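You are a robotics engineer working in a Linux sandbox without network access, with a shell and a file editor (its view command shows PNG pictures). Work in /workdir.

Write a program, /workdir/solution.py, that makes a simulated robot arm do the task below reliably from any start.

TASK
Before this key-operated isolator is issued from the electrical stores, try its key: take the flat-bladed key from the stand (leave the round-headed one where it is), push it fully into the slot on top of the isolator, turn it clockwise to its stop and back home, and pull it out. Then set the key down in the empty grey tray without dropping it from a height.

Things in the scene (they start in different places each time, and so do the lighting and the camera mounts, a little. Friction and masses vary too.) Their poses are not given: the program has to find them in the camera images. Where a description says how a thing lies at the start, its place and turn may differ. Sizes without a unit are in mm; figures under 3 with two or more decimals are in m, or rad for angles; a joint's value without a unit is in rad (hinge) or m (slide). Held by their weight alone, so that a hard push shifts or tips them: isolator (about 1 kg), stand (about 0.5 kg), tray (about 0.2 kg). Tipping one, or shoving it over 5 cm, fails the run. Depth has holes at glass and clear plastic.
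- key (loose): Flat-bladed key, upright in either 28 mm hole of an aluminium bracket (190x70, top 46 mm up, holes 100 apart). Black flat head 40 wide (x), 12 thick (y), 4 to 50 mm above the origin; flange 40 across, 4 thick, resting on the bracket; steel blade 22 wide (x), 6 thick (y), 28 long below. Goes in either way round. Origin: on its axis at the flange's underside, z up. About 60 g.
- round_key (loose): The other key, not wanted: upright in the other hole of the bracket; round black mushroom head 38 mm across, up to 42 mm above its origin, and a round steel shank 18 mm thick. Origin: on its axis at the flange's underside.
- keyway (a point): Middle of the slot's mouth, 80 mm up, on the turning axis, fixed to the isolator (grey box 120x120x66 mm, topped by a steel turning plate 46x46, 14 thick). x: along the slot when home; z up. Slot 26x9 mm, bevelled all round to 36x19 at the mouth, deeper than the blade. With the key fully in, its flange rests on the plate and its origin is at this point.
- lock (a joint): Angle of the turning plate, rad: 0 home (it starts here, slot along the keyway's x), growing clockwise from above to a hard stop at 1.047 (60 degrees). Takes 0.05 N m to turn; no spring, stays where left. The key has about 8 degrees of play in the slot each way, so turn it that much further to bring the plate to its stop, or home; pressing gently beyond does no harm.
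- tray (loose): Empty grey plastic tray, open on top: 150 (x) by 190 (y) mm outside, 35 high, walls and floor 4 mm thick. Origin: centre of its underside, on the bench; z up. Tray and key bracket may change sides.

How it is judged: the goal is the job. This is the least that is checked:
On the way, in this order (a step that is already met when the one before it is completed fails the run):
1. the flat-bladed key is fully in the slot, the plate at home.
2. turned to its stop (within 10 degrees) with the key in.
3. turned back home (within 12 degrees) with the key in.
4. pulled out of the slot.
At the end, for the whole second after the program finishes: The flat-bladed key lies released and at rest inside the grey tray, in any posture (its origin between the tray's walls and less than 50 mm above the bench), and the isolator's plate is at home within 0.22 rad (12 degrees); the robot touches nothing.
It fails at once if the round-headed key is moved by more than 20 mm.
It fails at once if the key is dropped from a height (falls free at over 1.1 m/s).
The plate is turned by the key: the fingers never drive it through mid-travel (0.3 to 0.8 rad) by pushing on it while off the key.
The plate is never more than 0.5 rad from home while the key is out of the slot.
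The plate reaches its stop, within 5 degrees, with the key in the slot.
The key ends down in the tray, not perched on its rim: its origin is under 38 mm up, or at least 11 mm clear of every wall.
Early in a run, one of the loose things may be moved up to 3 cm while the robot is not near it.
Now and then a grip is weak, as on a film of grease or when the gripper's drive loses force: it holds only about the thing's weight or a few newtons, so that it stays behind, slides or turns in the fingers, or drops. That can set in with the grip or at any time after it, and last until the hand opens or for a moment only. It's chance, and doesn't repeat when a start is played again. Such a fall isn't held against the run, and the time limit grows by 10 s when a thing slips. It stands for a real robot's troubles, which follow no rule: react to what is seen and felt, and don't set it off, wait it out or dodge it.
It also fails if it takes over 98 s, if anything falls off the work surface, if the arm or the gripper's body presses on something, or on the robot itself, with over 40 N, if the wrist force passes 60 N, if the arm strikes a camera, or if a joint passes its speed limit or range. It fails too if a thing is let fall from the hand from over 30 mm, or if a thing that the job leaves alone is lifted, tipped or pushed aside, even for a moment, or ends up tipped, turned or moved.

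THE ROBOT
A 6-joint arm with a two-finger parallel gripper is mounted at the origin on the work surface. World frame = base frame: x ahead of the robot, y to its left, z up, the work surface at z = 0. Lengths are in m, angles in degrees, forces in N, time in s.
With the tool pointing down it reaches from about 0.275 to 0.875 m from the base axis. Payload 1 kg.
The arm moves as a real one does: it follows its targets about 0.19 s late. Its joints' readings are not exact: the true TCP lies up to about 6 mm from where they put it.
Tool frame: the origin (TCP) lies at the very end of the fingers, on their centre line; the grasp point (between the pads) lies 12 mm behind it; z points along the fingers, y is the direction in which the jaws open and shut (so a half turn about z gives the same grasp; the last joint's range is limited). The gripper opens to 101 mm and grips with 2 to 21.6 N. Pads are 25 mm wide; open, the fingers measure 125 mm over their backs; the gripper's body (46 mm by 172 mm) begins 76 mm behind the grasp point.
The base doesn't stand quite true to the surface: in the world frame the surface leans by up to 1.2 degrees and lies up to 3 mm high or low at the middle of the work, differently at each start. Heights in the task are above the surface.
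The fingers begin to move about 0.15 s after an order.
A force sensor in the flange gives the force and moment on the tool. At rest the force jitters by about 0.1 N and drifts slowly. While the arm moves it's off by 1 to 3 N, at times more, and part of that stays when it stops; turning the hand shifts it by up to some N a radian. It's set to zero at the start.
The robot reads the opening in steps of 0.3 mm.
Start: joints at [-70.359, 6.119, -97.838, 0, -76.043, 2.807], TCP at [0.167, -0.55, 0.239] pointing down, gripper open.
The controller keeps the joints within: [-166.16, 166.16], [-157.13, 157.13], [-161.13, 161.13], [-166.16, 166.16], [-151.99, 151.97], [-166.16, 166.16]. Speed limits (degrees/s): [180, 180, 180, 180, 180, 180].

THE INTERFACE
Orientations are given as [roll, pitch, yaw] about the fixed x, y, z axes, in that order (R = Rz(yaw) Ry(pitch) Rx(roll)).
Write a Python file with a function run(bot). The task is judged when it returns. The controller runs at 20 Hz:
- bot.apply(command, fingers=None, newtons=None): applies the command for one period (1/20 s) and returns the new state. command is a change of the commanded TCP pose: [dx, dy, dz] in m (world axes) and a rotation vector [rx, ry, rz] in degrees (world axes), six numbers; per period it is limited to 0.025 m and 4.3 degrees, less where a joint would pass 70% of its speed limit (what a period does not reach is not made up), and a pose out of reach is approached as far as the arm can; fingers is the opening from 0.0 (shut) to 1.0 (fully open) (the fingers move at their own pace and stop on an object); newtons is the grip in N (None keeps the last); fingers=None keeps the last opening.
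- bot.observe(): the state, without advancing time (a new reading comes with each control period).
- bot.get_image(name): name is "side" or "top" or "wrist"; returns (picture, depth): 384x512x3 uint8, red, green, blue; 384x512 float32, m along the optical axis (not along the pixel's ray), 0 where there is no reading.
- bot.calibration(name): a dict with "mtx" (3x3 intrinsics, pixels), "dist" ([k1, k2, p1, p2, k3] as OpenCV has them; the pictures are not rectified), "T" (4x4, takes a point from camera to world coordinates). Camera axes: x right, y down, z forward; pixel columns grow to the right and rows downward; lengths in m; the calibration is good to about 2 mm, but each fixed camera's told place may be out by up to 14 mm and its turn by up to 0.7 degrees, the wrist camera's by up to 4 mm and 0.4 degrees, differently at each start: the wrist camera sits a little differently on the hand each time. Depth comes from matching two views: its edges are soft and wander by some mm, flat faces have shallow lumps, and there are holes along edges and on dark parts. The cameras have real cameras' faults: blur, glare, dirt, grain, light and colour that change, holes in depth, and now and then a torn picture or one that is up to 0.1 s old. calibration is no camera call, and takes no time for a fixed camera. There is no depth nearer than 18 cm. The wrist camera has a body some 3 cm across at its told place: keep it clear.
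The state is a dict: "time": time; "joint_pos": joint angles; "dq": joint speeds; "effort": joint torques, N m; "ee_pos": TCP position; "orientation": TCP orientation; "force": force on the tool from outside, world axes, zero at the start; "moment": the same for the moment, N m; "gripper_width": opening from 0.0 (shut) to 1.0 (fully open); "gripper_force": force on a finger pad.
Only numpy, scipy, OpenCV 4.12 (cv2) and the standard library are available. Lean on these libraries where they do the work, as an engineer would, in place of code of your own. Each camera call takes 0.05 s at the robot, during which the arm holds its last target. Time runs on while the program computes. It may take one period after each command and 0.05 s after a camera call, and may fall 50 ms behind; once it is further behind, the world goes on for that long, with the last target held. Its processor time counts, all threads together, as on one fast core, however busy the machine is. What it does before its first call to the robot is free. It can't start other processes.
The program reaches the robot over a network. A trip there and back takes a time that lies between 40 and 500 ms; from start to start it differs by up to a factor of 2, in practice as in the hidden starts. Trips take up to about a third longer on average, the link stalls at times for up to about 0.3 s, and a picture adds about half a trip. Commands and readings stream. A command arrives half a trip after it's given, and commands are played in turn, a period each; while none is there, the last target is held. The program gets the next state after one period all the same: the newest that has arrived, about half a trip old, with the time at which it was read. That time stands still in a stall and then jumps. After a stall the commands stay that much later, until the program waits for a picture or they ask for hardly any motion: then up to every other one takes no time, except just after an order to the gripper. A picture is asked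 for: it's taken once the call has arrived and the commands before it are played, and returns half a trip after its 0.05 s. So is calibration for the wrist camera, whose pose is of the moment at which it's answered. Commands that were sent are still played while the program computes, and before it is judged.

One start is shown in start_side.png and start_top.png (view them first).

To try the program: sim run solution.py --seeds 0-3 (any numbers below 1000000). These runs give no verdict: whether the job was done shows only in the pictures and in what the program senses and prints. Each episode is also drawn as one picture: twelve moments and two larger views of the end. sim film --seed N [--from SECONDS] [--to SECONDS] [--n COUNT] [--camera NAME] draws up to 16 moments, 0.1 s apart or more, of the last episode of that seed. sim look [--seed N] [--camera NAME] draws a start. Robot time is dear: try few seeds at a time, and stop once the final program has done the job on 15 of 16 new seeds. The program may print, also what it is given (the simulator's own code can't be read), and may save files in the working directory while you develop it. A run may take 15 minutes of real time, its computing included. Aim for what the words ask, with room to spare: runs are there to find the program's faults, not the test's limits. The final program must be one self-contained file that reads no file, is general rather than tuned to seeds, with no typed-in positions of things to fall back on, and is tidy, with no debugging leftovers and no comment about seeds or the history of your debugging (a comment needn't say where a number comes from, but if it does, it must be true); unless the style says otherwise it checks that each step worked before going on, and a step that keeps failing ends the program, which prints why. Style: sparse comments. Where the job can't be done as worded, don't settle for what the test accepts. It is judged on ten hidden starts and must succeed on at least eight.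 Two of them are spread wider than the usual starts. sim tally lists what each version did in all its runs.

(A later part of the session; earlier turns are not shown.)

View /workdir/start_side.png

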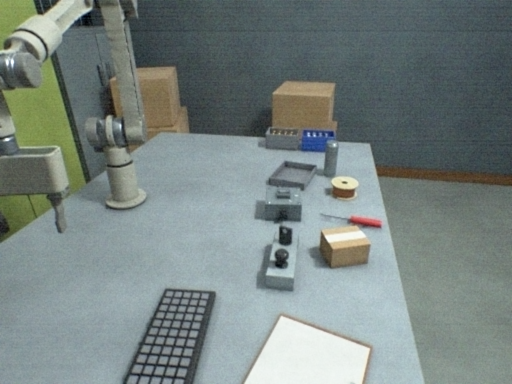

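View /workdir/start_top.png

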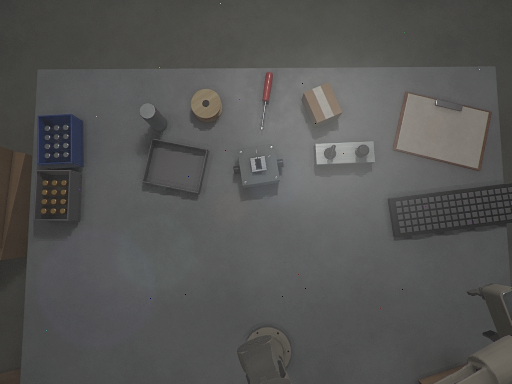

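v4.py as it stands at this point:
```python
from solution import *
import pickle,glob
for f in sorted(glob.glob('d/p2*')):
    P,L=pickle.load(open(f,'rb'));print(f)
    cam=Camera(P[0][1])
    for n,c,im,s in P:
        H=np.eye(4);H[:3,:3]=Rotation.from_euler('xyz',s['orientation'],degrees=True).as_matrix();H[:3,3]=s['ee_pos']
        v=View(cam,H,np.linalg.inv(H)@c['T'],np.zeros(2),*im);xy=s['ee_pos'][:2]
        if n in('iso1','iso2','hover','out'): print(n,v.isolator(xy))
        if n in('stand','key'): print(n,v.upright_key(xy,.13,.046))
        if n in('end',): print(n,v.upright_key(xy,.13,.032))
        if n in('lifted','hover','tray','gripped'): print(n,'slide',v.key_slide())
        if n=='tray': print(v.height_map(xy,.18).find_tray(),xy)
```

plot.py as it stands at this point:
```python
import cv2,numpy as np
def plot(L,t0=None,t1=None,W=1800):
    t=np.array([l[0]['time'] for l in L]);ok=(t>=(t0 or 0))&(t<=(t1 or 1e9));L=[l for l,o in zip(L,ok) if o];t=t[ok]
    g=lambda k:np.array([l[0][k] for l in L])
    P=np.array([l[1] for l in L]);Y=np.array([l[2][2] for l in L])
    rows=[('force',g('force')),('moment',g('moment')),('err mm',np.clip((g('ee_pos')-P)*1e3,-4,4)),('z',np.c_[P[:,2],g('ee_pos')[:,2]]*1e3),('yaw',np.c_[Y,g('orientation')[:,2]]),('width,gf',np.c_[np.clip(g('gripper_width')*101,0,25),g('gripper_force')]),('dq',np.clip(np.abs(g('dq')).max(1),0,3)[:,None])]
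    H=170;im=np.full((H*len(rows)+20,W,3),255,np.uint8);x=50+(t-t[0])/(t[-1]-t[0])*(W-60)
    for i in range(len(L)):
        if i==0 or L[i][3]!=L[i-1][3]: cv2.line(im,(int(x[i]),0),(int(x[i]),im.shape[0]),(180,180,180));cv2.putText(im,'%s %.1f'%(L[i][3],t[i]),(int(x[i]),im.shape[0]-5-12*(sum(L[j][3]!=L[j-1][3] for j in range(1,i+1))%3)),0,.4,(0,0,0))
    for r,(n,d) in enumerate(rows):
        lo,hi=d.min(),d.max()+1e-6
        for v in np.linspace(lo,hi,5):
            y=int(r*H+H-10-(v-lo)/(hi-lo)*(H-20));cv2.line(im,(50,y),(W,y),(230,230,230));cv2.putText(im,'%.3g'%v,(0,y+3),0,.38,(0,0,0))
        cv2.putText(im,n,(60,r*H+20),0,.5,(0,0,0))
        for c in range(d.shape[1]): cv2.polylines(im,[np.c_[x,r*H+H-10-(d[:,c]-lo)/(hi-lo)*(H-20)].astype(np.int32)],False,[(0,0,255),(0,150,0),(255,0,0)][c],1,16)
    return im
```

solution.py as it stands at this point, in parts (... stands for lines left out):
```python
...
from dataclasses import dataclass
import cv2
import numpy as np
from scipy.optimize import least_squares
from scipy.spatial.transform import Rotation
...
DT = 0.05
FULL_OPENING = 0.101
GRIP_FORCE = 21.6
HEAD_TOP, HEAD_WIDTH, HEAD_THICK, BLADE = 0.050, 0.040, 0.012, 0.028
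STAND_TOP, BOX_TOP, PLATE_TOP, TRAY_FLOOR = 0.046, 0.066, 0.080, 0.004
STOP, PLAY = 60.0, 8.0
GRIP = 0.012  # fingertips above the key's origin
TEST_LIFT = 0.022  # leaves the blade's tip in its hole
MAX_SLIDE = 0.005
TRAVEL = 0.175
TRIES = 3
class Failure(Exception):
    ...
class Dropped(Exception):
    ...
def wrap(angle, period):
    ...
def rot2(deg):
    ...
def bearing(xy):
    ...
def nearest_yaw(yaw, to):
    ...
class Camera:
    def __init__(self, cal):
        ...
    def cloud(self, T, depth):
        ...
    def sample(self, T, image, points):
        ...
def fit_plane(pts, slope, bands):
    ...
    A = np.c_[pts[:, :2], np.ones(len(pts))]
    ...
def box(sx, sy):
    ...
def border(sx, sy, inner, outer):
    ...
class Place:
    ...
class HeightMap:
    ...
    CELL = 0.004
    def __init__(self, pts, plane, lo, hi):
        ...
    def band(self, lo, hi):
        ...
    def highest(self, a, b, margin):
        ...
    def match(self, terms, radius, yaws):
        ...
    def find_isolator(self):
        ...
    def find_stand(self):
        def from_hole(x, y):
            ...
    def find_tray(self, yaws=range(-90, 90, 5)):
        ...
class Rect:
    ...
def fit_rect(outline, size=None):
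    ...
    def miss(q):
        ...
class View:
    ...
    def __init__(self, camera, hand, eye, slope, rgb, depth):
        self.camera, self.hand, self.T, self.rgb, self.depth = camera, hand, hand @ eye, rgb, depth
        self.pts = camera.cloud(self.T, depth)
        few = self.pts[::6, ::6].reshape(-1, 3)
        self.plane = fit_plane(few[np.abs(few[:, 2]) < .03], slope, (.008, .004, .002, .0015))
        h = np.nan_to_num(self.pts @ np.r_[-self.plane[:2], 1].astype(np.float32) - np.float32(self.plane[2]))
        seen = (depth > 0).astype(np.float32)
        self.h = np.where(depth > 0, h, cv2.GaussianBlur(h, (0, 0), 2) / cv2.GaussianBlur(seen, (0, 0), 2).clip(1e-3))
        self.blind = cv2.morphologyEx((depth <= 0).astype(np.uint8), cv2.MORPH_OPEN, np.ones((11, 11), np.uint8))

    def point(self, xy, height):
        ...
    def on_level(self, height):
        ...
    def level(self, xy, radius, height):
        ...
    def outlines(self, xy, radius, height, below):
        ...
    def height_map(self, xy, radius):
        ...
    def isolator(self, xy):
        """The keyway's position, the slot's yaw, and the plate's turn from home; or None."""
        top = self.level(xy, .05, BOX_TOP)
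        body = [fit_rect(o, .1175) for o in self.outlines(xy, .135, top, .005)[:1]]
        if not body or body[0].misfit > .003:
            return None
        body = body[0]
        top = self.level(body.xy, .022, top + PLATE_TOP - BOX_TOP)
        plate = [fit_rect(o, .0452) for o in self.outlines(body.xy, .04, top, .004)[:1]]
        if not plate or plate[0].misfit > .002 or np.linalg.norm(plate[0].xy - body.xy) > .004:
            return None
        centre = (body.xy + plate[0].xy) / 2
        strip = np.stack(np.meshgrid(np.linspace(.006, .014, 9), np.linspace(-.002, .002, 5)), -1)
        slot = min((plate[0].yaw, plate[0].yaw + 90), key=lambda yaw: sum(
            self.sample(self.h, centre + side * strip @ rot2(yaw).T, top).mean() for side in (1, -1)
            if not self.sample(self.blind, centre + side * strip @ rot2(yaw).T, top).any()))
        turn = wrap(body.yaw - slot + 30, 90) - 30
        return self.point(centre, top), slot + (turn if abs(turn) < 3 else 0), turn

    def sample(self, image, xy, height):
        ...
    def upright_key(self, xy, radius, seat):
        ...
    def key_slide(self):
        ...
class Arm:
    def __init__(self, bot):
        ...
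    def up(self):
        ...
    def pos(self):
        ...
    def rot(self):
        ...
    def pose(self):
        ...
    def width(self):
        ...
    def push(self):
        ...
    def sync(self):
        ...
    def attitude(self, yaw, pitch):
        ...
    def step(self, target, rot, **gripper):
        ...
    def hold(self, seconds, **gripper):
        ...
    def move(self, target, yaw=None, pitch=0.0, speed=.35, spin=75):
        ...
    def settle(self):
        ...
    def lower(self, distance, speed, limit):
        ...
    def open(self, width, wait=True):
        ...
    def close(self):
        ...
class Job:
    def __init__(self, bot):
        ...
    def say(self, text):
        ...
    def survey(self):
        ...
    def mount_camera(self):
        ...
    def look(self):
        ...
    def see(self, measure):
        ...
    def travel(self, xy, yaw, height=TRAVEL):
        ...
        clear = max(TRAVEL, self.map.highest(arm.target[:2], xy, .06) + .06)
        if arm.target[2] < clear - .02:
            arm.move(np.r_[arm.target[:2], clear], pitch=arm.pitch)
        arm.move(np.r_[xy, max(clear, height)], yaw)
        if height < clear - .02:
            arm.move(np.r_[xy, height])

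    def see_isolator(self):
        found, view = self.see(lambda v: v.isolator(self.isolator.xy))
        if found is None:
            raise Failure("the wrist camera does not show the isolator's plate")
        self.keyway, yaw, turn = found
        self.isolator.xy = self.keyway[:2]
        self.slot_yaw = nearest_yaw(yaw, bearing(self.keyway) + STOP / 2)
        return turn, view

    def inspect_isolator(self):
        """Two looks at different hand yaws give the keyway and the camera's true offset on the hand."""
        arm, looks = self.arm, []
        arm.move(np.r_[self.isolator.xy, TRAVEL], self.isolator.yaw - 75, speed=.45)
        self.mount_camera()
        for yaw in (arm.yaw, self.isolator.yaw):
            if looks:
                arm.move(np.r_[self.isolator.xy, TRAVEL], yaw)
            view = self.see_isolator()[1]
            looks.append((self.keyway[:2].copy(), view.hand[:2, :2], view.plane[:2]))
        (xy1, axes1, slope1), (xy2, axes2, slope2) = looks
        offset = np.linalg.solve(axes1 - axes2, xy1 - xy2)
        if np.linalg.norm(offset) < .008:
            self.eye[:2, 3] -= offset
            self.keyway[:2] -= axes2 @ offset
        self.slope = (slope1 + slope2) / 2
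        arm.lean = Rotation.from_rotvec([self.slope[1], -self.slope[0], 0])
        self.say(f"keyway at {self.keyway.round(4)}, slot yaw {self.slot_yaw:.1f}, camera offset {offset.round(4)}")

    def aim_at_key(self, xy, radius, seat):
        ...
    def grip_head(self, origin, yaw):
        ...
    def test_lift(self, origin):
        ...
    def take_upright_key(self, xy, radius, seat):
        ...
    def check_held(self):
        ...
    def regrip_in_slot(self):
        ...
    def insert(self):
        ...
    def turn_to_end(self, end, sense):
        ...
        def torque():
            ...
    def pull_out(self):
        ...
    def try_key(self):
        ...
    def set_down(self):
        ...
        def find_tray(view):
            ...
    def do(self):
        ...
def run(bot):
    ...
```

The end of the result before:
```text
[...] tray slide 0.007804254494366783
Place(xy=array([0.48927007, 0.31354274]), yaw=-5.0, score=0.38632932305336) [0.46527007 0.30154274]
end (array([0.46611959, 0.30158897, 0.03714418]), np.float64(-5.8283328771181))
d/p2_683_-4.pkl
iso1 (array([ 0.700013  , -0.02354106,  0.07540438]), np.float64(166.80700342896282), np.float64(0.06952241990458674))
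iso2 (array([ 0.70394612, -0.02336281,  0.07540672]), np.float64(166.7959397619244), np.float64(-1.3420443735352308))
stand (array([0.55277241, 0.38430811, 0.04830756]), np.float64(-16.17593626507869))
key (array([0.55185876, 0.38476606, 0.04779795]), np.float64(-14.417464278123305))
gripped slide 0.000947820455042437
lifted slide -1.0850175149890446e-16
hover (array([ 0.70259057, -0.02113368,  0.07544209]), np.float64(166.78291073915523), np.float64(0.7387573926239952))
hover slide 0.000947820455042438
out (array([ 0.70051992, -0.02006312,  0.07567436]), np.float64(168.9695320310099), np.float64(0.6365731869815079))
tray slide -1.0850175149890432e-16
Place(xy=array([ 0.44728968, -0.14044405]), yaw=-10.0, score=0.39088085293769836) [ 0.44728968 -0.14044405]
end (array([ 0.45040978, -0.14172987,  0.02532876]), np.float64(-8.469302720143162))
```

```bash
cd /workdir; python3 - <<'E'
s=open('solution.py').read()
s=s.replace('''        self.blind = cv2.morphologyEx((depth <= 0).astype(np.uint8), cv2.MORPH_OPEN, np.ones((11, 11), np.uint8))
''','''        holes = cv2.morphologyEx((depth <= 0).astype(np.uint8), cv2.MORPH_OPEN, np.ones((9, 9), np.uint8))
        labels = cv2.connectedComponents(holes)[1]
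        self.blind = np.isin(labels, labels[-12:]).astype(np.uint8) & holes  # the hand is too near for depth
''')
a=s.index('        strip = np.stack');b=s.index('        turn = wrap(body')
s=s[:a]+'''        sunk = ((self.h < top - .003) & (self.blind == 0)).astype(np.float32)
        strip = np.stack(np.meshgrid(np.r_[-15:-9, 10:16], np.r_[-2:3]), -1) / 1000
        slot = max((plate[0].yaw, plate[0].yaw + 90),
                   key=lambda yaw: self.sample(sunk, centre + strip @ rot2(yaw).T, top).mean())
'''+s[b:]
open('solution.py','w').write(s)
E
python3 v4.py | grep -E "iso|hover \(|out"; cat solution.py harness.py > t.py; sim run t.py --seeds 6-11
```

```text
iso1 (array([0.48463635, 0.04422591, 0.0853915 ]), np.float64(172.19152949009617), np.float64(0.15961389749872978))
iso2 (array([0.486159  , 0.04229305, 0.08562203]), np.float64(172.28623348302597), np.float64(-0.03698183419984957))
hover (array([0.48701567, 0.04435775, 0.0856937 ]), np.float64(172.19558431058638), np.float64(0.0009551434150978366))
out (array([0.48329255, 0.03876191, 0.08564124]), np.float64(176.16562415202316), np.float64(0.972570607737282))
iso1 (array([0.58345337, 0.02108119, 0.08198388]), np.float64(163.86940043763101), np.float64(0.20079403527634554))
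iso2 (array([0.58311729, 0.02102664, 0.08194595]), np.float64(163.94795002820914), np.float64(0.6658636184582178))
hover (array([0.58366233, 0.02070213, 0.0822398 ]), np.float64(163.66819421154187), np.float64(-0.23335225462287212))
out (array([0.58278321, 0.0149289 , 0.08212832]), np.float64(167.47085736583153), np.float64(0.952421361872922))
iso1 (array([ 0.700013  , -0.02354106,  0.07540438]), np.float64(166.80700342896282), np.float64(0.06952241990458674))
iso2 (array([ 0.70394612, -0.02336281,  0.07540672]), np.float64(166.7959397619244), np.float64(-1.3420443735352308))
hover (array([ 0.70259057, -0.02113368,  0.07544209]), np.float64(166.78291073915523), np.float64(0.7387573926239952))
out (array([ 0.70051992, -0.02006312,  0.07567436]), np.float64(168.9695320310099), np.float64(0.6365731869815079))
seed 6: ran (50.3 s, 0.49 s of it while the program computed)
  peaks (forces smoothed over 0.04 s; joint_speed as a share of its limit): {'wrist_N': 7.39, 'joint_speed': 0.39}
  printed:
      7.7 s: keyway at [0.4861 0.0423 0.0854], slot yaw -7.8, camera offset [-0.0155 -0.0027]
     16.7 s: lifted: slide -0.0 mm, grip 21.6 N
     24.8 s: key pressed in with 7.0 N, slide -0.0 mm, fingertips 11.7 mm above the plate
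     29.6 s: beyond 2.5 rise 0.093 width 0.0121 yaw 10.0
     34.5 s: beyond 2.5 rise 0.089 width 0.0121 yaw 10.2
     36.8 s: lifted: slide 1.4 mm, grip 21.6 N
     38.3 s: key pulled out, plate 0.2 degrees from home; slide -0.0; [0.4866 0.0423 0.0859] -7.9
     40.8 s: Place(xy=array([ 0.416, -0.244]), yaw=10.0, score=0.393205851316452) Place(xy=array([ 0.42 , -0.244]), yaw=10.0, score=0.5576637387275696) slide 0.0004589504149168881
     45.0 s: set down with 7.5 N at 0.0393
     48.6 s: done
    d/r_24806.pkl
seed 7: ran (47.7 s, 0.42 s of it while the program computed)
  peaks (forces smoothed over 0.04 s; joint_speed as a share of its limit): {'wrist_N': 9.0, 'joint_speed': 0.4}
  printed:
      7.2 s: keyway at [0.5833 0.0209 0.0821], slot yaw -16.0, camera offset [-0.0001  0.0001]
     14.9 s: lifted: slide -1.8 mm, grip 21.6 N
     22.4 s: key pressed in with 6.8 N, slide -2.7 mm, fingertips 11.7 mm above the plate
     27.0 s: beyond 2.5 rise 0.037 width 0.0121 yaw 10.2
     28.3 s: beyond 4.5 rise 0.081 width 0.0121 yaw 12.0
     33.3 s: beyond 2.5 rise 0.143 width 0.0121 yaw 10.1
     35.2 s: lifted: slide -1.8 mm, grip 21.6 N
     36.6 s: key pulled out, plate 0.7 degrees from home; slide -2.2; [0.5839 0.0221 0.0826] -16.5
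     38.8 s: Place(xy=array([0.492, 0.316]), yaw=-5.0, score=0.41775035858154297) Place(xy=array([0.464, 0.308]), yaw=-5.0, score=0.5531336665153503) slide -0.002234398411959954
     42.9 s: set down with 7.8 N at 0.0392
     46.2 s: done
    d/r_4594.pkl
seed 8: ran (54.58 s, 0.41 s of it while the program computed)
  peaks (forces smoothed over 0.04 s; joint_speed as a share of its limit): {'wrist_N': 8.01, 'joint_speed': 0.4}
  printed:
      7.5 s: keyway at [0.4999 0.062  0.0798], slot yaw 15.8, camera offset [-0.0005 -0.0002]
     15.4 s: lifted: slide 19.9 mm, grip 1.7 N
     15.4 s: the key slipped, gripping it again
     23.2 s: lifted: slide -0.5 mm, grip 21.6 N
     30.7 s: key pressed in with 7.5 N, slide -1.3 mm, fingertips 12.1 mm above the plate
     35.4 s: beyond 2.5 rise 0.075 width 0.0121 yaw 10.1
     40.4 s: beyond 2.5 rise 0.077 width 0.0121 yaw 10.2
     42.4 s: lifted: slide -0.5 mm, grip 21.6 N
     44.0 s: key pulled out, plate 0.2 degrees from home; slide -0.9; [0.5    0.0622 0.08  ] 15.6
     46.2 s: Place(xy=array([ 0.48 , -0.212]), yaw=-10.0, score=0.34633705019950867) Place(xy=array([ 0.48, -0.22]), yaw=-10.0, score=0.48865026235580444) slide -0.000901954805678482
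     49.7 s: set down with 5.2 N at 0.0397
     53.0 s: done
    d/r_16128.pkl
seed 9: ran (46.23 s, 0.42 s of it while the program computed)
  peaks (forces smoothed over 0.04 s; joint_speed as a share of its limit): {'wrist_N': 1.82, 'joint_speed': 0.39}
  printed:
      7.5 s: keyway at [ 0.6488 -0.0402  0.0778], slot yaw 15.3, camera offset [0.0012 0.0024]
     15.4 s: lifted: slide -2.3 mm, grip 21.6 N
     22.8 s: key pressed in with 2.8 N, slide -2.7 mm, fingertips 9.5 mm above the plate
     26.8 s: beyond 2.5 rise 0.046 width 0.0121 yaw 10.5
     31.0 s: beyond 2.5 rise 0.053 width 0.0121 yaw 10.5
     32.9 s: lifted: slide -4.9 mm, grip 18.6 N
     34.5 s: key pulled out, plate 0.6 degrees from home; slide -5.3; [ 0.6492 -0.0399  0.0782] 16.0
     36.9 s: Place(xy=array([ 0.492, -0.252]), yaw=-14.0, score=0.37346336245536804) Place(xy=array([ 0.508, -0.244]), yaw=-10.0, score=0.5725041031837463) slide -0.005282565600133812
     41.3 s: set down with 2.4 N at 0.0352
     44.7 s: done
    d/r_94159.pkl
seed 10: ran (48.0 s, 0.42 s of it while the program computed)
  peaks (forces smoothed over 0.04 s; joint_speed as a share of its limit): {'wrist_N': 11.39, 'joint_speed': 0.4}
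  printed:
      6.9 s: keyway at [ 0.515  -0.0858  0.0771], slot yaw -20.6, camera offset [-0.0024 -0.0022]
     14.9 s: lifted: slide -0.0 mm, grip 21.6 N
     22.4 s: key pressed in with 9.4 N, slide 0.4 mm, fingertips 14.1 mm above the plate
     27.1 s: beyond 2.5 rise 0.000 width 0.0121 yaw 10.2
     28.8 s: beyond 4.5 rise 0.108 width 0.0121 yaw 11.9
     33.8 s: beyond 2.5 rise 0.139 width 0.0121 yaw 10.1
     35.7 s: lifted: slide 0.4 mm, grip 21.6 N
     37.3 s: key pulled out, plate -0.3 degrees from home; slide -0.0; [ 0.5172 -0.0842  0.0774] -21.1
     39.6 s: Place(xy=array([0.528, 0.228]), yaw=-5.0, score=0.3549504578113556) Place(xy=array([0.54 , 0.228]), yaw=-5.0, score=0.529608428478241) slide 0.0004474945868506905
     43.1 s: set down with 7.8 N at 0.0421
     46.4 s: done
    d/r_67909.pkl
seed 11: ran (46.68 s, 0.42 s of it while the program computed)
  peaks (forces smoothed over 0.04 s; joint_speed as a share of its limit): {'wrist_N': 10.39, 'joint_speed': 0.46}
  printed:
      7.3 s: keyway at [0.5199 0.0221 0.0736], slot yaw -27.9, camera offset [-0.0035  0.0025]
     15.6 s: lifted: slide -1.3 mm, grip 21.6 N
     23.2 s: key pressed in with 7.3 N, slide -1.7 mm, fingertips 11.8 mm above the plate
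     27.8 s: beyond 2.5 rise 0.097 width 0.0121 yaw 10.1
     32.8 s: beyond 2.5 rise 0.079 width 0.0121 yaw 10.2
     34.7 s: lifted: slide -1.3 mm, grip 21.6 N
     36.2 s: key pulled out, plate -0.5 degrees from home; slide -1.3; [0.5205 0.0219 0.0741] -28.0
     38.3 s: Place(xy=array([ 0.452, -0.184]), yaw=0.0, score=0.44817915558815) Place(xy=array([ 0.44, -0.18]), yaw=0.0, score=0.48794853687286377) slide -0.0013065912111798147
     41.8 s: set down with 6.6 N at 0.0400
     45.1 s: done
    d/r_4994.pkl
seed 6 drawn, picture: /workdir/pics/film_16_6.png
seed 7 drawn, picture: /workdir/pics/film_16_7.png
seed 8 drawn, picture: /workdir/pics/film_16_8.png
seed 9 drawn, picture: /workdir/pics/film_16_9.png
seed 10 drawn, picture: /workdir/pics/film_16_10.png
seed 11 drawn, picture: /workdir/pics/film_16_11.png
6 run
```

```bash
cd /workdir; cat > show.py <<'E'
import pickle,sys,cv2,numpy as np
from plot import plot
from solution import *
def load(n):
    P,L,T,W=pickle.load(open('d/r_%s.pkl'%n,'rb')); return P,L,T,W
def views(n):
    P,L,T,W=load(n);cam=Camera(W)
    for t,c,im,s,eye,sl in P:
        if c!='wrist': continue
        H=np.eye(4);H[:3,:3]=Rotation.from_euler('xyz',s['orientation'],degrees=True).as_matrix();H[:3,3]=s['ee_pos']
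        yield t,s,View(cam,H,eye,sl,*im)
if __name__=='__main__':
    P,L,T,W=load(sys.argv[1]);a=[float(x) for x in sys.argv[2:]]+[None,None]
    cv2.imwrite('pl.png',plot(L,a[0],a[1]))
    ims=[cv2.putText(cv2.resize(im[0][...,::-1],None,fx=.75,fy=.75),'%s %.1f'%(t,s['time']),(5,20),0,.6,(0,255,255)) for t,c,im,s,*_ in P if c=='wrist' and (a[0] or 0)<=s['time']<=(a[1] or 999)]
    while len(ims)%5: ims.append(ims[0]*0)
    cv2.imwrite('m.png',np.vstack([np.hstack(ims[i:i+5]) for i in range(0,len(ims),5)]))
E
python3 - <<'E'
from show import *
for t,s,v in views(24806):
    if t=='see_isolator': print(s['time'],s['ee_pos'],np.abs(s['dq']).max(),v.isolator(s['ee_pos'][:2]))
E
python3 show.py 16128 11 24; cp pl.png pl0.png;python3 show.py 94159 12
```

View /workdir/pl.png

View /workdir/pics/film_16_9.png

```text
4.9417 [0.50155263 0.04980118 0.18246343] 0.03697531104935582 (array([0.50203814, 0.05292498, 0.08532635]), np.float64(172.55444457342992), np.float64(0.412773352224292))
7.6333 [0.50219696 0.05315513 0.17502064] 0.05504958339918811 (array([0.48613595, 0.04234663, 0.0854133 ]), np.float64(172.1707051597756), np.float64(0.498050893698462))
20.0667 [0.48622498 0.04262796 0.17496916] 0.053639549419762886 (array([0.48629738, 0.04222362, 0.08556943]), np.float64(172.12268420582558), np.float64(-0.6801268066992918))
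38.275 [0.48630002 0.04245634 0.17478946] 0.07609079990023217 (array([0.48648827, 0.042276  , 0.08584663]), np.float64(172.10088346204523), np.float64(0.2045121622557815))
```

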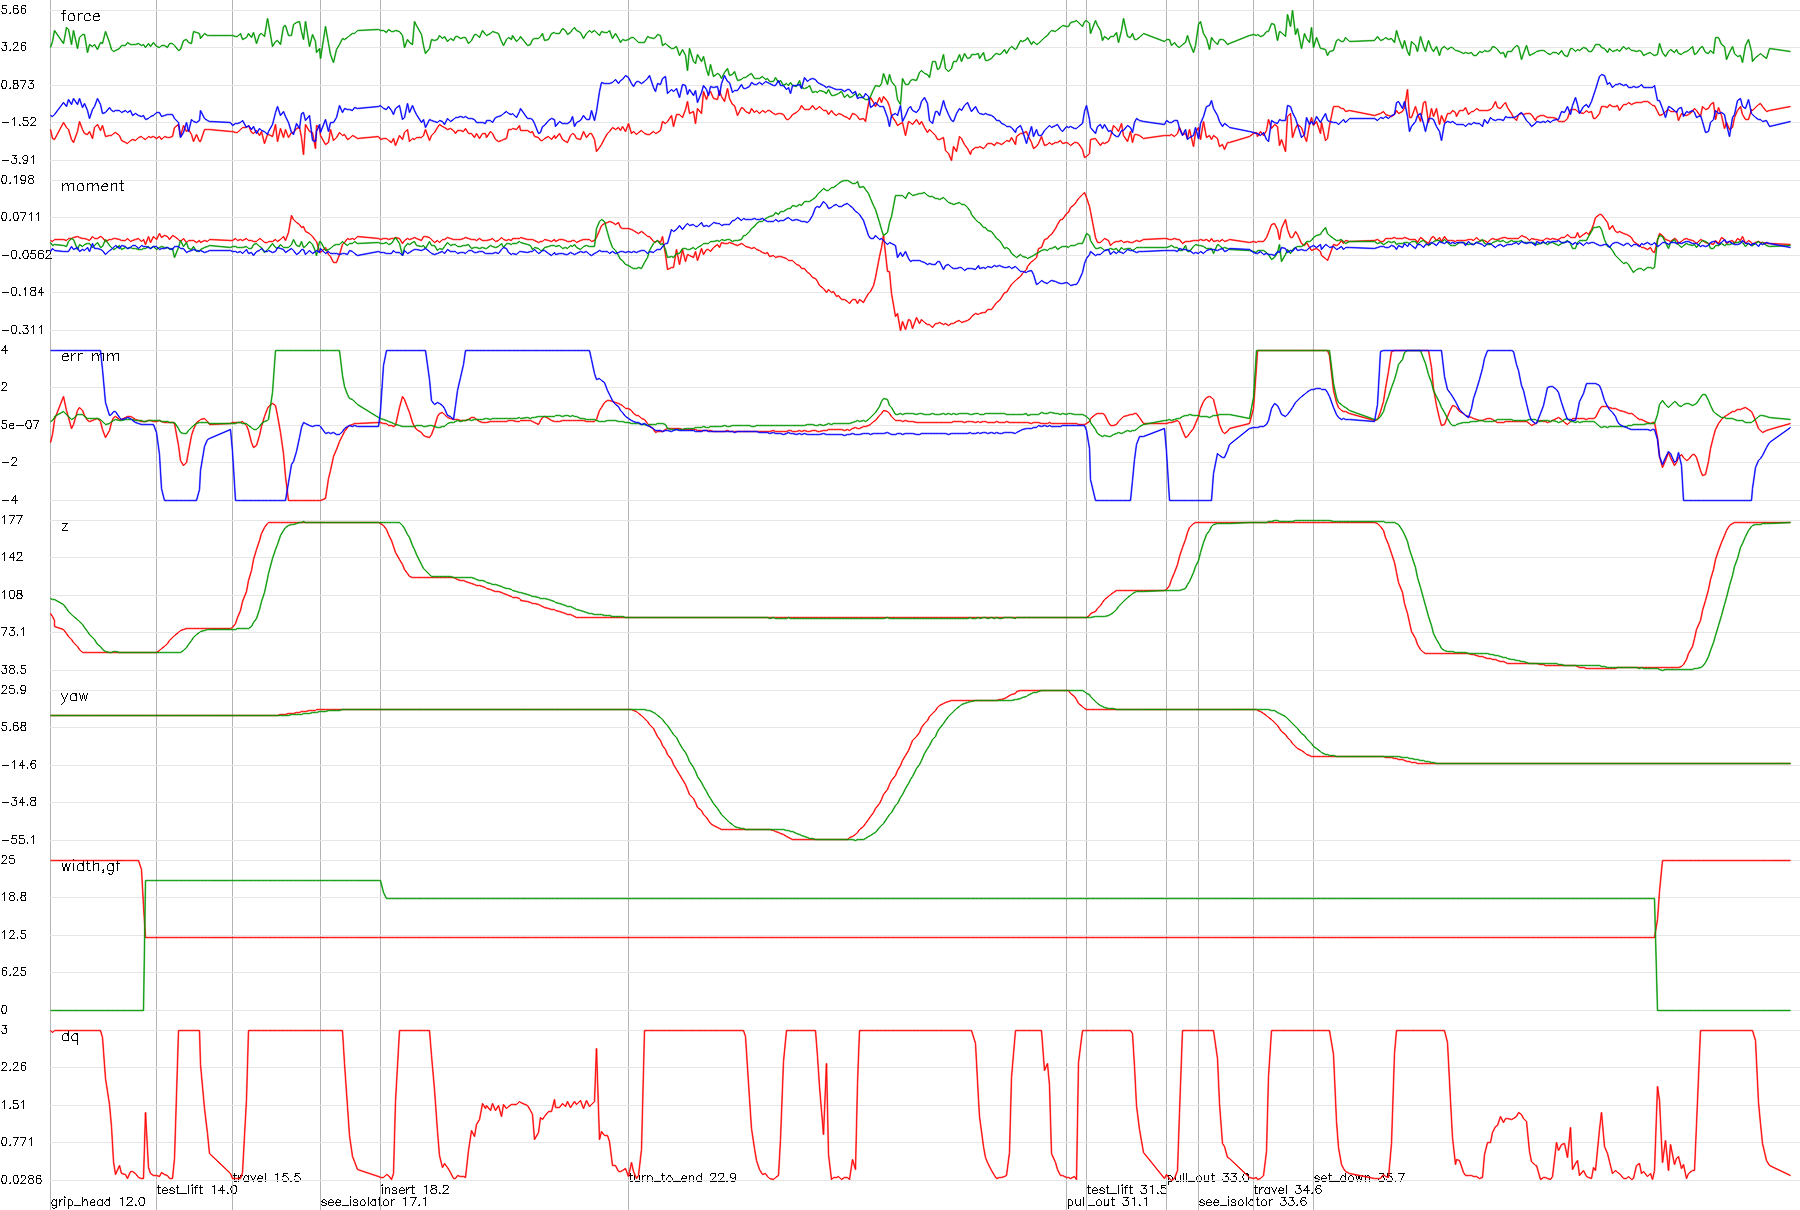

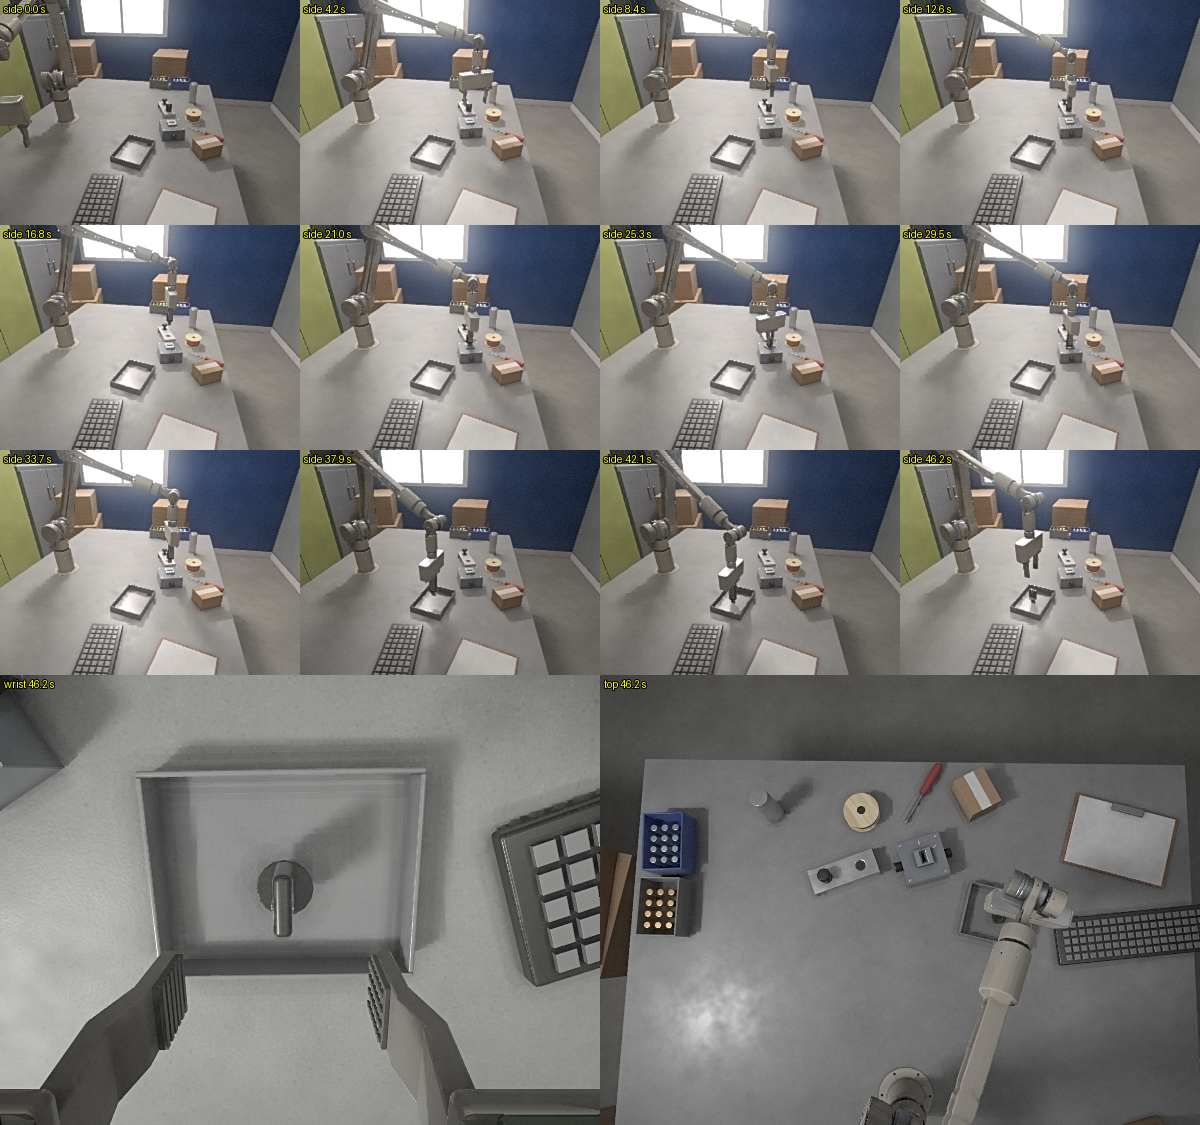

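```bash
cd /workdir; cat > drop.py <<'E'

def HOOK(s,t,k):
    st=s.__dict__.setdefault('st',{'n':0,'delay':int(np.random.default_rng(int(abs(s.b.calibration('top')['T'][0,3])*1e7)).integers(*DELAY))})
    if st['n'] or (t=='travel' and s.job.arm.holding and any(l[3]==AFTER for l in s.L)): st['n']+=1
    if st['n']==st['delay']: print('forced drop',st,s.job.arm.state['time']); return dict(k,fingers=.15)
    if st['n']==st['delay']+4: return dict(k,fingers=0.)
    return k
E
cat > x.py <<'E'
DELAY=(8,42);AFTER='test_lift'
def _run(bot):
    job=Job(bot)
    try: job.do()
    except Dropped:
        a=job.arm;print('lost',a.lost_at);a.open(.101,False);job.travel(a.lost_at[:2],bearing(a.lost_at),.22);job.look();job.look()
        job.travel(a.lost_at[:2],bearing(a.lost_at),.175);job.look()
E
cat solution.py harness.py drop.py x.py > t.py; sim run t.py --seeds 12-17 | grep -v peaks
python3 - <<'E'
from show import *
from scipy.optimize import least_squares
L=sum([load(n)[1] for n in (24806,4594,67909)],[])[::10]
q=np.array([l[0]['joint_pos'] for l in L]);p=np.array([l[0]['ee_pos'] for l in L]);o=Rotation.from_euler('xyz',[l[0]['orientation'] for l in L],degrees=True)
print(q[::25].round(1),p[::25].round(3))
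z=o.apply([0,0,1]);r=np.radians(q)
def f(x):
    w=p-x[0]*z;rad=w[:,0]*np.cos(r[:,0])+w[:,1]*np.sin(r[:,0]);a=-r[:,1];b=r[:,2]-r[:,1]
    out=[]
    return w,rad
for sa in(1,-1):
  for sb in (1,-1):
    a=sa*r[:,1];b=a+sb*r[:,2];rad=p[:,0]*np.cos(r[:,0])+p[:,1]*np.sin(r[:,0]);zr=z[:,0]*np.cos(r[:,0])+z[:,1]*np.sin(r[:,0])
    A=np.r_[np.c_[np.sin(a),np.sin(b),np.cos(b),zr,0*a],np.c_[np.cos(a),np.cos(b),-np.sin(b),z[:,2],1+0*a]]
    x,res=np.linalg.lstsq(A,np.r_[rad,p[:,2]],rcond=None)[:2];print(sa,sb,x,res)
E
```

```text
seed 12: ran (22.74 s, 0.42 s of it while the program computed)
  printed:
      7.5 s: keyway at [0.5802 0.0836 0.0838], slot yaw -19.2, camera offset [0.0022 0.0001]
     15.3 s: lifted: slide -0.9 mm, grip 21.6 N
    forced drop {'n': 18, 'delay': 18} 16.1833
    lost [ 0.6182862  -0.10870175  0.17660919]
    d/r_13291.pkl
seed 13: ran (25.46 s, 0.41 s of it while the program computed)
  printed:
      8.2 s: keyway at [0.6578 0.0292 0.0791], slot yaw -14.5, camera offset [0.0005 0.0034]
     17.1 s: lifted: slide -1.8 mm, grip 21.6 N
    forced drop {'n': 21, 'delay': 21} 18.0583
    lost [ 0.53748788 -0.16635611  0.17532421]
    d/r_15254.pkl
seed 14: ran (23.07 s, 0.41 s of it while the program computed)
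  printed:
      7.6 s: keyway at [0.6398 0.1076 0.0805], slot yaw 20.0, camera offset [-0.0009  0.0017]
     15.4 s: lifted: slide -0.9 mm, grip 21.6 N
    forced drop {'n': 22, 'delay': 22} 16.4167
    lost [0.51849866 0.28049873 0.17581743]
    d/r_99526.pkl
seed 15: ran (22.86 s, 0.41 s of it while the program computed)
  printed:
      7.6 s: keyway at [0.6836 0.0558 0.081 ], slot yaw -26.7, camera offset [ 0.0002 -0.0027]
     15.5 s: lifted: slide 0.9 mm, grip 21.6 N
    forced drop {'n': 11, 'delay': 11} 16.0167
    lost [0.43877022 0.22197468 0.17417965]
    d/r_27985.pkl
seed 16: ran (23.25 s, 0.38 s of it while the program computed)
  printed:
      7.4 s: keyway at [ 0.6545 -0.0136  0.0828], slot yaw -9.5, camera offset [-0.002   0.0001]
     15.6 s: lifted: slide -1.8 mm, grip 21.6 N
    forced drop {'n': 9, 'delay': 9} 15.975
    lost [ 0.50187727 -0.27101334  0.17275071]
    d/r_78550.pkl
seed 17: ran (23.5 s, 0.43 s of it while the program computed)
  printed:
      7.5 s: keyway at [ 0.5592 -0.0134  0.084 ], slot yaw -8.3, camera offset [0.0032 0.0006]
     15.9 s: lifted: slide 1.9 mm, grip 21.6 N
    forced drop {'n': 15, 'delay': 15} 16.65
    lost [0.48404028 0.19656075 0.17549817]
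    d/r_73363.pkl
seed 12 drawn, picture: /workdir/pics/film_22_12.png
seed 13 drawn, picture: /workdir/pics/film_22_13.png
seed 14 drawn, picture: /workdir/pics/film_22_14.png
seed 15 drawn, picture: /workdir/pics/film_22_15.png
seed 16 drawn, picture: /workdir/pics/film_22_16.png
seed 17 drawn, picture: /workdir/pics/film_22_17.png
6 run
[[-7.040e+01  6.100e+00 -9.870e+01  1.000e-01 -7.610e+01  2.800e+00]
 [ 2.840e+01  3.270e+01 -8.390e+01  8.000e-01 -6.370e+01  6.990e+01]
 [ 7.900e+00  2.600e+00 -1.175e+02  4.000e-01 -6.040e+01  8.450e+01]
 [-2.710e+01  5.200e+00 -1.196e+02  1.000e-01 -5.590e+01 -3.720e+01]
 [-1.460e+01  1.330e+01 -9.540e+01  1.000e+00 -7.130e+01 -1.230e+01]
 [ 4.300e+00  1.450e+01 -1.045e+02  1.200e+00 -6.030e+01  1.960e+01]
 [ 4.200e+00  1.420e+01 -1.044e+02  1.200e+00 -6.080e+01  1.960e+01]
 [-2.590e+01 -8.200e+00 -1.163e+02  0.000e+00 -7.150e+01  6.290e+01]
 [-1.190e+01  1.100e+00 -1.100e+02  5.000e-01 -6.940e+01  7.100e+00]
 [-6.600e+00  7.700e+00 -1.127e+02  5.000e-01 -5.970e+01  7.640e+01]
 [ 2.580e+01  1.780e+01 -1.064e+02  8.000e-01 -5.580e+01  3.020e+01]] [[ 0.165 -0.544  0.231]
 [ 0.634  0.316  0.062]
 [ 0.487  0.041  0.097]
 [ 0.417 -0.244  0.059]
 [ 0.587 -0.177  0.186]
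 [ 0.584  0.021  0.094]
 [ 0.583  0.021  0.098]
 [ 0.404 -0.227  0.198]
 [ 0.498 -0.131  0.175]
 [ 0.519 -0.087  0.091]
 [ 0.53   0.229  0.045]]
1 1 [ 1.6818512  -0.17940375 -0.64225801 -0.45619802 -1.39386272] [5.09871144]
1 -1 [0.40922765 0.54696406 0.00063218 0.29569637 0.2594702 ] [2.90114113e-05]
-1 1 [-0.4450063  -0.53121922  0.00412102 -0.04410085  0.27703921] [2.58210902]
-1 -1 [-1.51892706  0.21327184 -0.55659074 -0.77362985  0.33699433] [6.38370379]
```

```bash
cd /workdir; python3 - <<'E'
from show import *
A=[];B=[]
for n in (13291,15254,99526,27985,78550,73363):
    t,s,v=list(views(n))[-2]
    z=cv2.applyColorMap(np.clip((v.h+.005)/.1*255,0,255).astype(np.uint8),cv2.COLORMAP_TURBO);z[v.depth==0]=0
    A.append(v.rgb[...,::-1]);B.append(z)
cv2.imwrite('m.png',np.vstack([np.hstack(A[:3]),np.hstack(B[:3]),np.hstack(A[3:]),np.hstack(B[3:])]))
E
```

View /workdir/m.png

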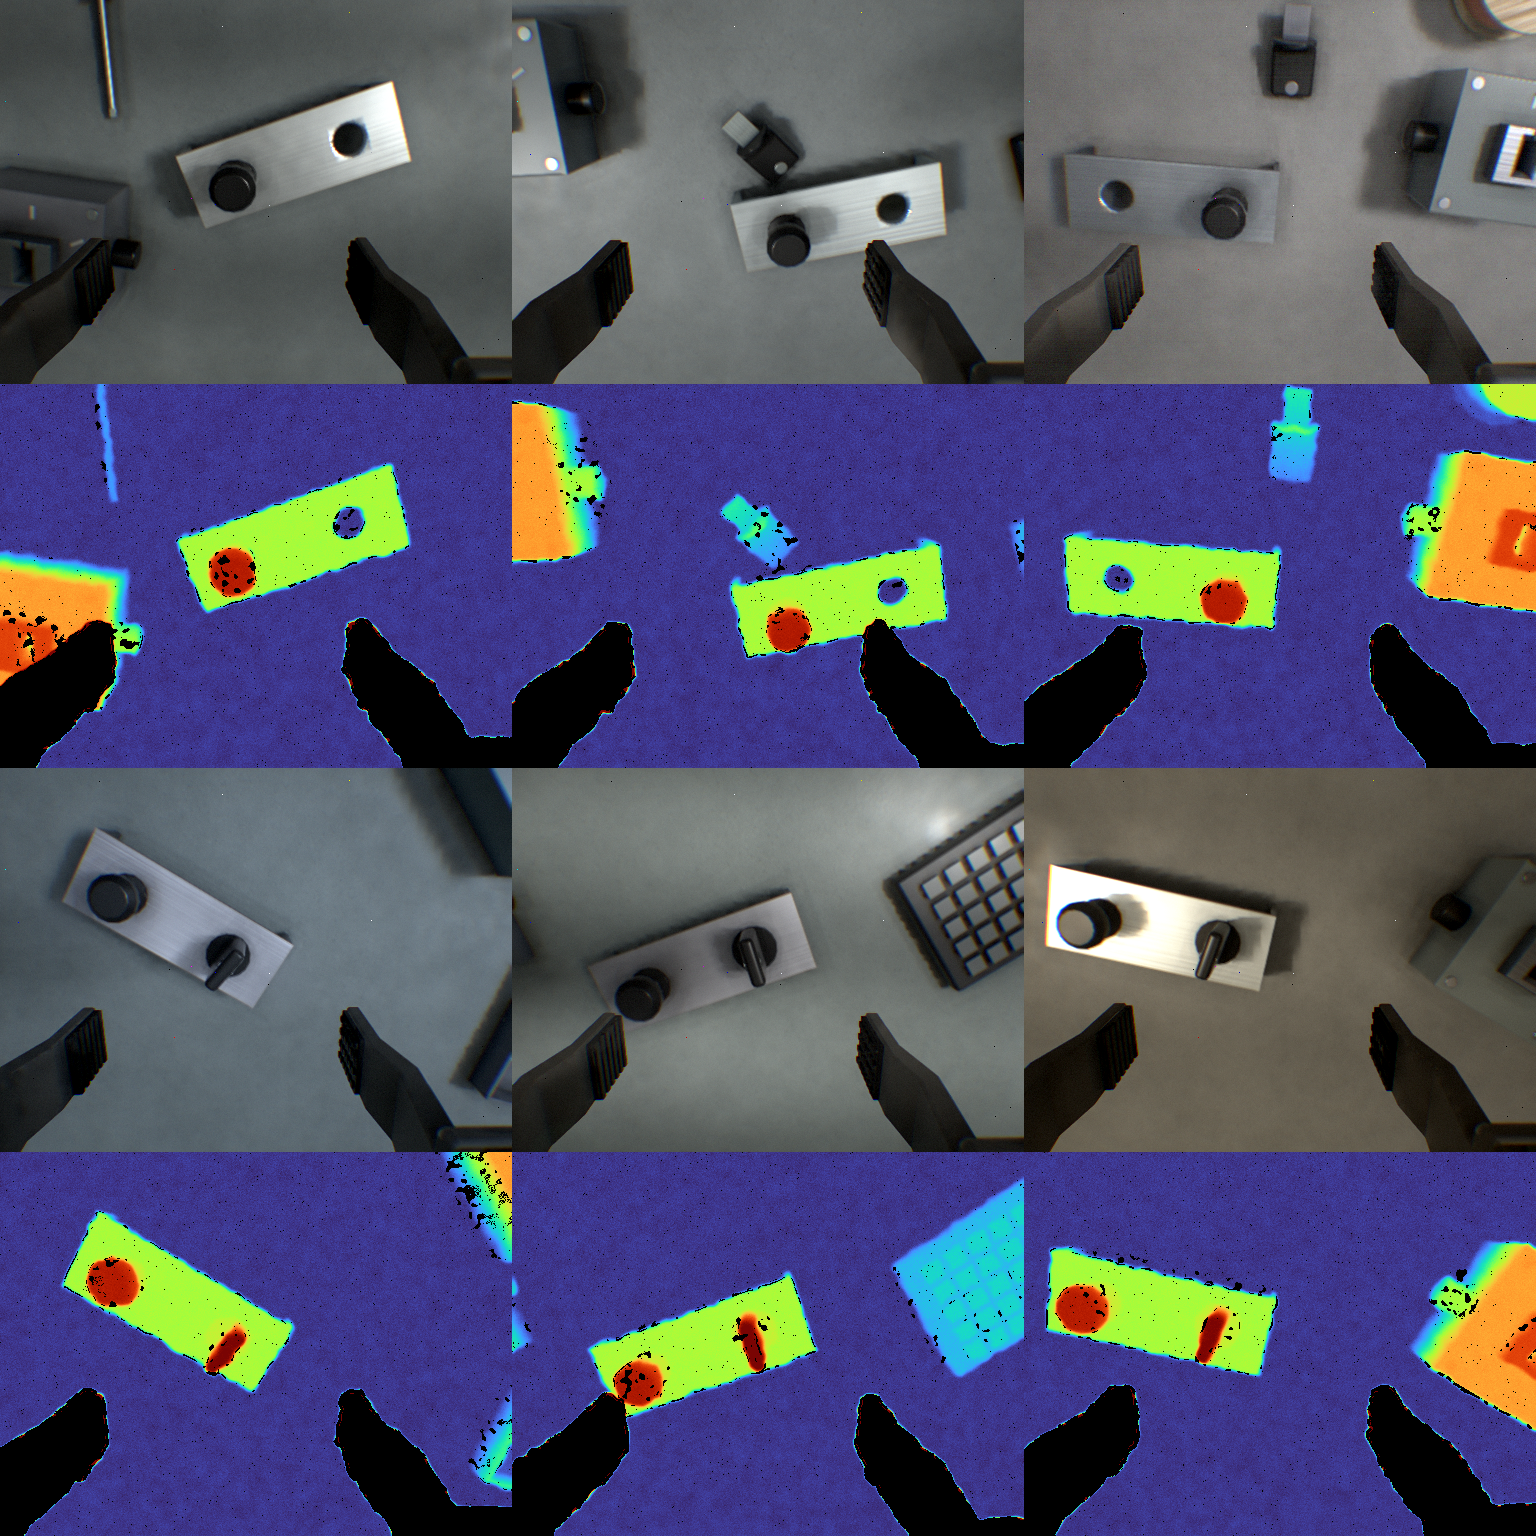

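View /workdir/pics/film_22_12.png

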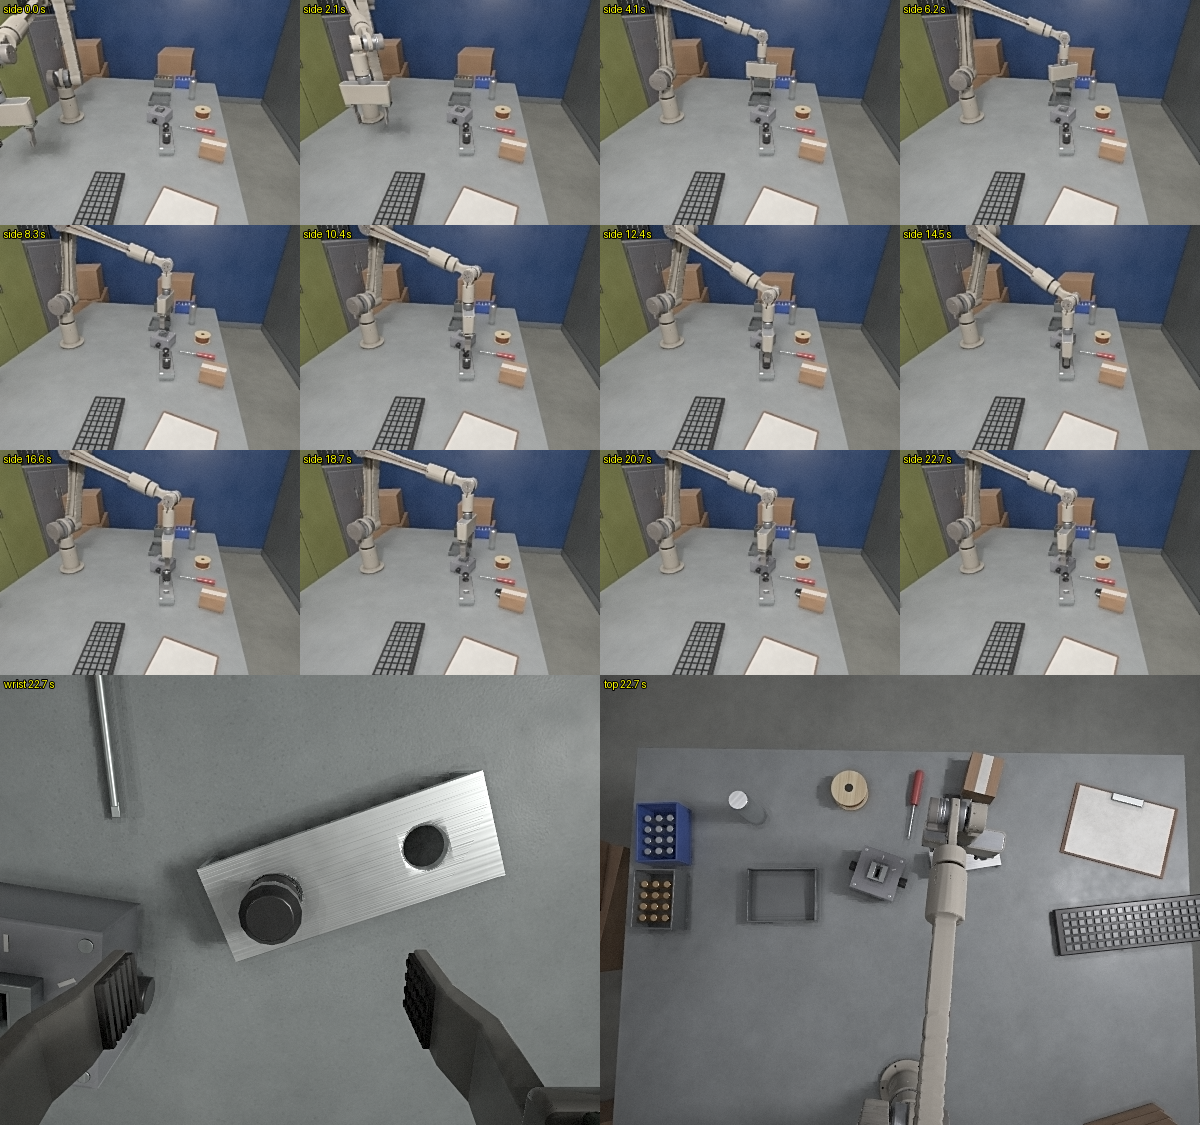

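```bash
cd /workdir; cat > ik.py <<'E'
import numpy as np
from scipy.spatial.transform import Rotation as R
def ik(p,yaw,pitch):
    M=R.from_euler('xyz',[180,pitch,yaw],degrees=True);w=p-.2957*M.apply([0,0,1]);j1=np.arctan2(w[1],w[0]);r=np.hypot(*w[:2]);z=w[2]-.2595
    a,b=.409,.547;c=(r*r+z*z-a*a-b*b)/(2*a*b)
    if abs(c)>1:return None
    e=np.arccos(c);j2=np.arctan2(r,z)-np.arctan2(b*np.sin(e),a+b*c)
    F=R.from_euler('ZY',[j1,j2+e]);W=(F.inv()*M).as_euler('ZYZ',degrees=True)
    return np.r_[np.degrees([j1,j2,-e]),W[0],-W[1],(W[2]+360)%360-180].round()
print(ik(np.array([.634,.316,.062]),-40.5,0),ik(np.array([.487,.041,.097]),-77,0))
for r in(.31,.45,.6):
  for y in(90,-90):
    print('pick',r,y,ik(np.array([r,0,.01]),y,-55),ik(np.array([r,0,.15]),y,-55))
for r in(.48,.72):
  for y in(90,55,30):print('ins a',r,y,ik(np.array([r,0,.11]),y,51),ik(np.array([r,0,.18]),y,51))
  for y in(0,40):print('ins c',r,y,ik(np.array([r,0,.11]),y,35),ik(np.array([r,0,.18]),y,35))
E
python3 ik.py
```

```text
[ 26.  33. -84.   0. -63.  67.] [   5.    2. -118.    0.  -60.   82.]
pick 0.31 90 [ -38.   17. -133.   42.  -76. -156.] [ -38.   -4. -134.   40.  -91. -143.]
pick 0.31 -90 [  38.   17. -133.  -42.  -76.  156.] [  38.   -4. -134.  -40.  -91.  143.]
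pick 0.45 90 [ -28.   28. -116.   48.  -76. -148.] [ -28.   12. -117.   46.  -87. -136.]
pick 0.45 -90 [  28.   28. -116.  -48.  -76.  148.] [  28.   12. -117.  -46.  -87.  136.]
pick 0.6 90 [ -22.   40.  -95.   51.  -79. -139.] [ -22.   28.  -96.   50.  -87. -129.]
pick 0.6 -90 [ 22.  40. -95. -51. -79. 139.] [ 22.  28. -96. -50. -87. 129.]
ins a 0.48 90 [  26.   17. -114.  -45.  -81.  -44.] [  26.   10. -113.  -45.  -87.  -49.]
ins a 0.48 55 [ 17.  29. -97. -29. -97. -30.] [  17.   24.  -96.  -29. -103.  -33.]
ins a 0.48 30 [  10.   34.  -89.  -16. -105.  -18.] [  10.   30.  -88.  -17. -111.  -19.]
ins c 0.48 0 [  0.  26. -95.  -0. -95.   0.] [   0.   21.  -92.   -0. -101.    0.]
ins c 0.48 40 [  10.   22. -100.  -17.  -90.  -25.] [ 10.  17. -97. -17. -96. -27.]
ins a 0.72 90 [ 18.  43. -76. -48. -84. -57.] [ 18.  38. -75. -48. -88. -61.]
ins a 0.72 55 [  12.   60.  -49.  -34. -110.  -43.] [  12.   56.  -47.  -35. -115.  -47.]
ins a 0.72 30 [   7.   71.  -29.  -22. -127.  -28.] [   7.   69.  -26.  -24. -132.  -31.]
ins c 0.72 0 [   0.   60.  -42.    0. -113.    0.] [   0.   58.  -38.    0. -119.    0.]
ins c 0.72 40 [   7.   54.  -52.  -19. -104.  -32.] [   7.   51.  -49.  -19. -110.  -34.]
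```

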